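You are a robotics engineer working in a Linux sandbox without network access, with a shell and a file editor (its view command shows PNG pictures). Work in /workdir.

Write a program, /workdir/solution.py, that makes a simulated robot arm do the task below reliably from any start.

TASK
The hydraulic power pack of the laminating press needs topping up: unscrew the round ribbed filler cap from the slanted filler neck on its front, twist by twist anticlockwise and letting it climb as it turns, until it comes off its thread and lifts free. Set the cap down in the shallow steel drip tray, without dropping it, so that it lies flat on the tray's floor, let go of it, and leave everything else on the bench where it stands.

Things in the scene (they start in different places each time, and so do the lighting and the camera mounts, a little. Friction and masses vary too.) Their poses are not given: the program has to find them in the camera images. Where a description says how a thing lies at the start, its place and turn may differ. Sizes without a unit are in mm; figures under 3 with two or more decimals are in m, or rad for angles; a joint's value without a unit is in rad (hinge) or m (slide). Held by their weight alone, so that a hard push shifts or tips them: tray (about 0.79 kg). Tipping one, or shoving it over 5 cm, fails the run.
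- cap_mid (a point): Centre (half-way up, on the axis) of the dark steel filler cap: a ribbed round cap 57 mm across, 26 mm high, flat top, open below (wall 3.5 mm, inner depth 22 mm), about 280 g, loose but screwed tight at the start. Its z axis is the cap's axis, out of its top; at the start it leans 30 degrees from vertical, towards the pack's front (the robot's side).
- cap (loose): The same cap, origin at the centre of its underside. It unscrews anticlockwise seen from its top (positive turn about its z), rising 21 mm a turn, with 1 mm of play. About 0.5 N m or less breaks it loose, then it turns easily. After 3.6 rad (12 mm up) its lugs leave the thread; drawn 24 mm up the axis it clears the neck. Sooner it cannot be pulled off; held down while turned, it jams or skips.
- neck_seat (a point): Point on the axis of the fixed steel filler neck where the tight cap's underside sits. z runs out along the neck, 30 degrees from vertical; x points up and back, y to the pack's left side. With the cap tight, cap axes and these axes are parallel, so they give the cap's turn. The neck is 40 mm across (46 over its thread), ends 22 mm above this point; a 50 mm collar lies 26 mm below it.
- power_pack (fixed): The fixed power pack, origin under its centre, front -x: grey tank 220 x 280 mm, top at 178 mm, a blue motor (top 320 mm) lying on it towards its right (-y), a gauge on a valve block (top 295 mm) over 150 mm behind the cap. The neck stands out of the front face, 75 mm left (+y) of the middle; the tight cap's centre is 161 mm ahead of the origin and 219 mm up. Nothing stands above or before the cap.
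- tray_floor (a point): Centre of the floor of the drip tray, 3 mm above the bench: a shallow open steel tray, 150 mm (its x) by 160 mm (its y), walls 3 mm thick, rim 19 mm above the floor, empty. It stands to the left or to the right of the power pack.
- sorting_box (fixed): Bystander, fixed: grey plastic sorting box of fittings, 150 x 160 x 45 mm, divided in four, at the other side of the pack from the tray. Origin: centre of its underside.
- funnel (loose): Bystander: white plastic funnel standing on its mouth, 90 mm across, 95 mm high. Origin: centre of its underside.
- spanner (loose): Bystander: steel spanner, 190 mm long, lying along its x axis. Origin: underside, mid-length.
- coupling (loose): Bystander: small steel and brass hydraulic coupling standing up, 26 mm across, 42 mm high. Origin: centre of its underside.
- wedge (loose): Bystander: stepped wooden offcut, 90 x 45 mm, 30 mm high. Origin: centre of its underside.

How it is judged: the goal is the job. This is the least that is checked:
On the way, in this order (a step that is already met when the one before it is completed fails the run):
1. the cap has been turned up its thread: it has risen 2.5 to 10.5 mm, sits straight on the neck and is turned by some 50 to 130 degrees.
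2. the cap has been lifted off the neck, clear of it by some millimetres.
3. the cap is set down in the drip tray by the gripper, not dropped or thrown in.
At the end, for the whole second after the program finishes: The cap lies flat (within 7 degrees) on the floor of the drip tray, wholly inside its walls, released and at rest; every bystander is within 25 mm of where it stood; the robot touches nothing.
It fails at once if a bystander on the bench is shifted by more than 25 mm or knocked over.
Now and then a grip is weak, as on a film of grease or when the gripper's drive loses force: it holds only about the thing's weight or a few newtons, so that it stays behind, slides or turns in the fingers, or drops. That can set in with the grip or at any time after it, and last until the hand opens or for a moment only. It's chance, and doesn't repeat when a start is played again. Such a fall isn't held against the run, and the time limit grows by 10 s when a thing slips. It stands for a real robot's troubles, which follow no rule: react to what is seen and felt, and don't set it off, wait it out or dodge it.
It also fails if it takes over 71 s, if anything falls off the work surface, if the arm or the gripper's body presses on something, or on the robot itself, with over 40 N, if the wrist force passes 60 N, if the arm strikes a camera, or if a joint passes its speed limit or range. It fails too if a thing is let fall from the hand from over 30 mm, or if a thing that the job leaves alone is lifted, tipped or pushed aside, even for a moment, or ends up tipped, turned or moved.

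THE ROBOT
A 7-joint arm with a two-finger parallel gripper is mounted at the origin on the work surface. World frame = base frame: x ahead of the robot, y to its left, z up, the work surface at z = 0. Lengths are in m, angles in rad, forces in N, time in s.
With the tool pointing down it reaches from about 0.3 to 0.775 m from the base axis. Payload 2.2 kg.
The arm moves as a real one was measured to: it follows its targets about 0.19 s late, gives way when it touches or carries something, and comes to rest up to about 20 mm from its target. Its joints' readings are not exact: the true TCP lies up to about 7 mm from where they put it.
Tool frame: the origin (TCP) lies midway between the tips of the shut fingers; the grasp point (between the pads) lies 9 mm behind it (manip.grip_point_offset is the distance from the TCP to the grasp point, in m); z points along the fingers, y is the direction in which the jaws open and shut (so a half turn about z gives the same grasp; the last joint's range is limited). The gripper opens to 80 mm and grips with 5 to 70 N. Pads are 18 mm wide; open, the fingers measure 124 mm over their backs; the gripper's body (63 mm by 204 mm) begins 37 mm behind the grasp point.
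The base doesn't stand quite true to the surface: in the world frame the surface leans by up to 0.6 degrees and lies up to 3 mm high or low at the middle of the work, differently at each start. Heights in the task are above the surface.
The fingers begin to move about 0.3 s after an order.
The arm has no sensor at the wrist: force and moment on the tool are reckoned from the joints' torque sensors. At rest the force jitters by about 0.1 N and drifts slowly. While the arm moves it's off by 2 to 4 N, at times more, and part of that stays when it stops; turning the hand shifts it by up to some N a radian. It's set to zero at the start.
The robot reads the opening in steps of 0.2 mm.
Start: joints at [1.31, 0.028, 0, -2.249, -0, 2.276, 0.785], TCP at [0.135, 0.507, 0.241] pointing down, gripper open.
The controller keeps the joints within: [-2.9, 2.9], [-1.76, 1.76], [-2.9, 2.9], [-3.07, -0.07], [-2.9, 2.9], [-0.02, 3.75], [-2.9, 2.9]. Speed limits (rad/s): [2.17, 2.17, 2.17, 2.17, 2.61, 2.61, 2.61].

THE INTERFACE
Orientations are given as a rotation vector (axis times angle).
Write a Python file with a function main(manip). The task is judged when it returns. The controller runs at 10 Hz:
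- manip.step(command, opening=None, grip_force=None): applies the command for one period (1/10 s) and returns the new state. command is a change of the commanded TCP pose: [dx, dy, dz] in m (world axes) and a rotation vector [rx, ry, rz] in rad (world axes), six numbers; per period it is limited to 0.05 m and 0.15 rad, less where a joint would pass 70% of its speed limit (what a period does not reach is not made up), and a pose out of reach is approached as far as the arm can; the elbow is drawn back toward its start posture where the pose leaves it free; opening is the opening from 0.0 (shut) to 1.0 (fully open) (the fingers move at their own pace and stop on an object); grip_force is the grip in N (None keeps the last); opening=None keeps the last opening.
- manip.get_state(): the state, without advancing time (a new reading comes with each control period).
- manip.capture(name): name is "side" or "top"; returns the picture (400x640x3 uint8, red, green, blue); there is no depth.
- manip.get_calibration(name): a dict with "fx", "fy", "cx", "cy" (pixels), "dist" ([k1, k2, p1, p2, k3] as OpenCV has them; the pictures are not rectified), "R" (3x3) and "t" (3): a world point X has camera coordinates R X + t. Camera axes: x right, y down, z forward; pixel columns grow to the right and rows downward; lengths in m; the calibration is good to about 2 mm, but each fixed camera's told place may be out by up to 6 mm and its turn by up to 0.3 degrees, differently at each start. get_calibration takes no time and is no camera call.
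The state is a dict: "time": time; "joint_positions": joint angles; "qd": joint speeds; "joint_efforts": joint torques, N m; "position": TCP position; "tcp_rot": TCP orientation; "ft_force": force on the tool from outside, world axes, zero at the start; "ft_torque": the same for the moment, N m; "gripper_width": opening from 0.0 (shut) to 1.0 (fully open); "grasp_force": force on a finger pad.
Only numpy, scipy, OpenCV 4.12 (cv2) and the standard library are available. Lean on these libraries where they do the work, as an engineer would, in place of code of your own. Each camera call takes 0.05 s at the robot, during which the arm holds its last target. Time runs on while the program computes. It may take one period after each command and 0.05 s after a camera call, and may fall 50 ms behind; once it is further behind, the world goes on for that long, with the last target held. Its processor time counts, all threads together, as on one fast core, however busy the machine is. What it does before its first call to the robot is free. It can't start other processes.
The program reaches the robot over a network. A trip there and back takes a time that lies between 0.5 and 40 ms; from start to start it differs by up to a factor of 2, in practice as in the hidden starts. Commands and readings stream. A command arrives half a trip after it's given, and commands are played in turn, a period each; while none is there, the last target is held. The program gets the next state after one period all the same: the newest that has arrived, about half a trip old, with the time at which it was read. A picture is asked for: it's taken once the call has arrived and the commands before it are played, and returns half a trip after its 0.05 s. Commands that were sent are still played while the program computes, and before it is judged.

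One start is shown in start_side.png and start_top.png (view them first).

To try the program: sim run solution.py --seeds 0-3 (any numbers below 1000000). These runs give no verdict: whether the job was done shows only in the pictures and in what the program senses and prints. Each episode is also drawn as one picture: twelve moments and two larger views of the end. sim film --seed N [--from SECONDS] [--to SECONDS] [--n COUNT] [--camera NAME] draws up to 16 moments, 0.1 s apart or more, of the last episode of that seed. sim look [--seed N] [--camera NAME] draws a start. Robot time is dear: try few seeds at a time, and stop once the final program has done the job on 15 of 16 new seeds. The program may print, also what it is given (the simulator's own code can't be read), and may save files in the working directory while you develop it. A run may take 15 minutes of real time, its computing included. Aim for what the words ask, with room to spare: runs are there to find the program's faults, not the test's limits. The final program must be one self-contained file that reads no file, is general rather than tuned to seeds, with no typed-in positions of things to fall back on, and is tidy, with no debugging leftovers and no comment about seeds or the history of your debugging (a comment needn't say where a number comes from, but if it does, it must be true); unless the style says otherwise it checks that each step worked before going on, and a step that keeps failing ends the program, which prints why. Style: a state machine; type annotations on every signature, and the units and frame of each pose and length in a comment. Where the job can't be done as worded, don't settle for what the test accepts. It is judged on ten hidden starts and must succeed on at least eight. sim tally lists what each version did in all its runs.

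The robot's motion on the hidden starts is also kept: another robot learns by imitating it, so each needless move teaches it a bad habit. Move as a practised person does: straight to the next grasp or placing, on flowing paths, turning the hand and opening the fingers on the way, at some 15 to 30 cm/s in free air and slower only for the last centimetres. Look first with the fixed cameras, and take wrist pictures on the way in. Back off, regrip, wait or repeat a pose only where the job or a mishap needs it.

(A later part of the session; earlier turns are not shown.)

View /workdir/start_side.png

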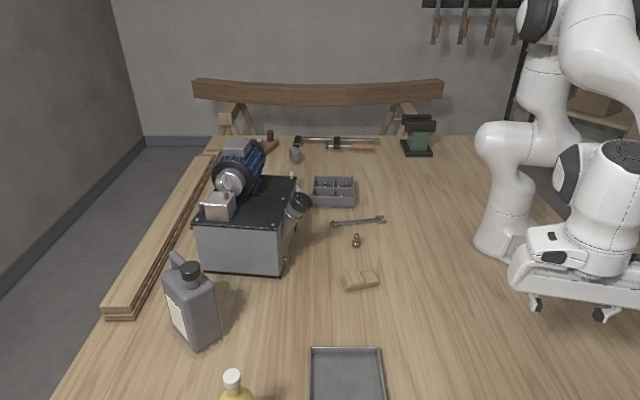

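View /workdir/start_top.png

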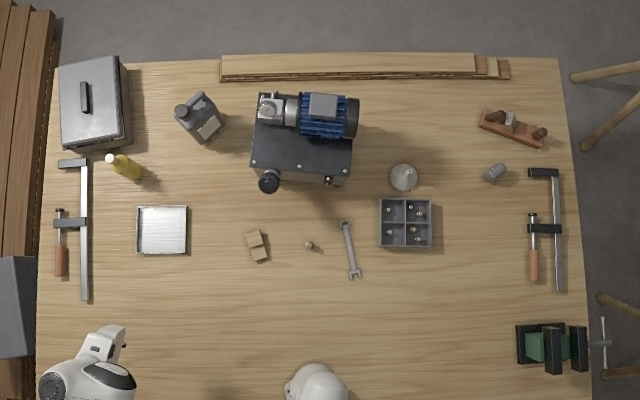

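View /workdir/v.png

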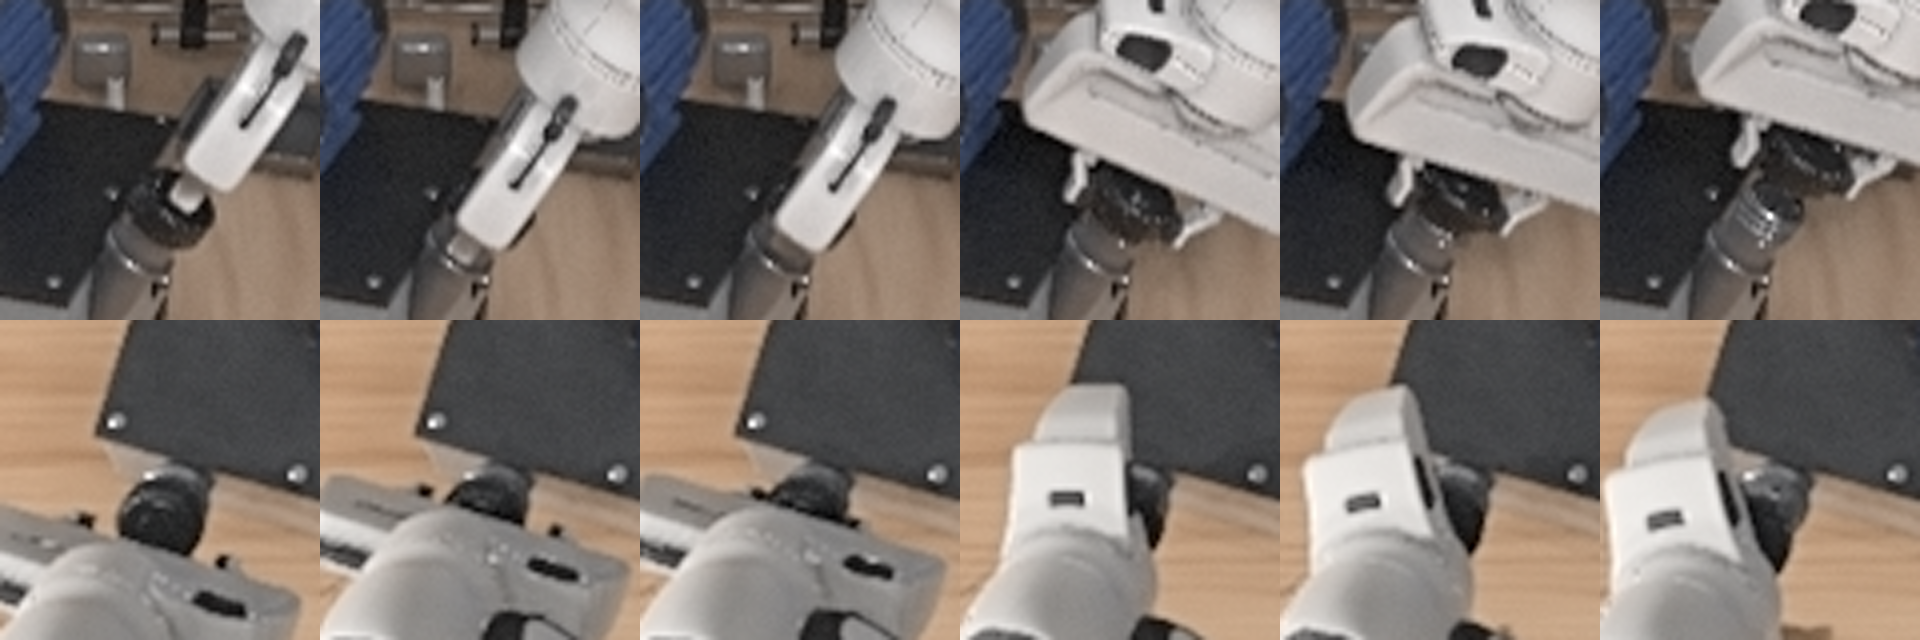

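```bash
cd /workdir; cat > kin.py <<'E'
import numpy as np
from scipy.spatial.transform import Rotation as Ro
A=[0,0,0,.0825,-.0825,0,.088];D=[.333,0,.316,0,.384,0,0];AL=np.array([0,-1,1,1,-1,1,1])*np.pi/2
Q0=np.array([1.31,.028,0,-2.249,0,2.276,.785]);VL=np.array([2.17]*4+[2.61]*3)
LO=np.array([-2.9,-1.76,-2.9,-3.07,-2.9,-.02,-2.9]);HI=np.array([2.9,1.76,2.9,-.07,2.9,3.75,2.9])
def fk(q):
    T=np.eye(4);Z=[];O=[]
    for a,d,al,t in zip(A,D,AL,q):
        ca,sa,c,s=np.cos(al),np.sin(al),np.cos(t),np.sin(t)
        T=T@np.array([[c,-s,0,a],[s*ca,c*ca,-sa,-d*sa],[s*sa,c*sa,ca,d*ca],[0,0,0,1]]);Z.append(T[:3,2]);O.append(T[:3,3])
    p=T[:3,3]+T[:3,2]*(.107+.1122);R=Ro.from_matrix(T[:3,:3])*Ro.from_rotvec([0,0,-np.pi/4])
    Z=np.array(Z);return p,R,np.r_[np.cross(Z,p-np.array(O)).T,Z.T]
def ik(q,p,R,k=0.1):
    q=q.copy()
    for i in range(4):
        pp,RR,J=fk(q);e=np.r_[p-pp,(R*RR.inv()).as_rotvec()]
        Ji=J.T@np.linalg.inv(J@J.T+1e-5*np.eye(6))
        q+=Ji@e+((np.eye(7)-Ji@J)@(Q0-q)*k if i==0 else 0)
    return q
if __name__=='__main__':
    import pickle
    np.set_printoptions(precision=2,suppress=True,linewidth=200)
    L=pickle.load(open('log.pkl','rb'))['log']
    print(fk(L[0]['joint_positions'])[0]-L[0]['position'])
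    qs={k:Q0.copy() for k in (0,.03,.1,.3)}
    for i,l in enumerate(L):
        for k in qs: qs[k]=ik(qs[k],l['cp'],Ro.from_rotvec(l['cR']),k)
        if i in(20,25,30,35,43,60,95,130,185): print(i,l['joint_positions'],*[qs[k][[0,2,4,6]] for k in qs])
E
python3 kin.py
```

```text
[ 0. -0.  0.]
20 [ 0.46 -0.42 -0.25 -2.69 -0.39  2.62  1.08] [ 0.5  -0.35 -0.54  1.3 ] [ 0.48 -0.33 -0.52  1.29] [ 0.45 -0.31 -0.51  1.28] [ 0.44 -0.29 -0.49  1.27]
25 [ 0.21 -0.28 -0.12 -2.66 -0.52  2.79  1.44] [ 0.34 -0.27 -0.71  1.69] [ 0.32 -0.25 -0.7   1.68] [ 0.31 -0.23 -0.69  1.68] [ 0.33 -0.26 -0.7   1.69]
30 [ 0.06 -0.21  0.01 -2.64 -0.66  2.84  1.73] [ 0.3  -0.23 -0.79  1.84] [ 0.29 -0.23 -0.79  1.84] [ 0.32 -0.25 -0.8   1.85] [ 0.38 -0.32 -0.82  1.87]
35 [ 0.03 -0.2   0.04 -2.63 -0.66  2.85  1.74] [ 0.3  -0.23 -0.79  1.84] [ 0.31 -0.25 -0.79  1.85] [ 0.36 -0.29 -0.81  1.86] [ 0.42 -0.35 -0.83  1.87]
43 [-0.01 -0.2   0.08 -2.63 -0.66  2.87  1.75] [ 0.29 -0.23 -0.8   1.87] [ 0.33 -0.27 -0.82  1.88] [ 0.39 -0.33 -0.84  1.89] [ 0.42 -0.36 -0.85  1.9 ]
60 [-0.11 -0.02  0.13 -2.54 -0.92  2.95  1.97] [ 0.24 -0.23 -0.95  2.  ] [ 0.39 -0.39 -0.96  2.01] [ 0.55 -0.54 -0.96  2.01] [ 0.62 -0.62 -0.96  2.01]
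95 [-0.01 -0.03  0.04 -2.55 -0.78  2.95 -0.02] [ 0.31 -0.28 -0.82 -0.02] [ 0.61 -0.58 -0.85  0.01] [ 0.67 -0.64 -0.86  0.01] [ 0.66 -0.64 -0.86  0.01]
130 [-0.09 -0.03  0.11 -2.55 -0.87  2.95  1.93] [ 0.23 -0.21 -0.92  1.98] [ 0.55 -0.54 -0.95  2.  ] [ 0.58 -0.56 -0.96  2.  ] [ 0.58 -0.56 -0.96  2.  ]
185 [ 0.03 -0.17  0.05 -2.6  -0.58  2.86 -0.4 ] [ 0.39 -0.31 -0.74 -0.29] [ 0.69 -0.61 -0.87 -0.2 ] [ 0.69 -0.61 -0.87 -0.2 ] [ 0.69 -0.61 -0.87 -0.2 ]
```

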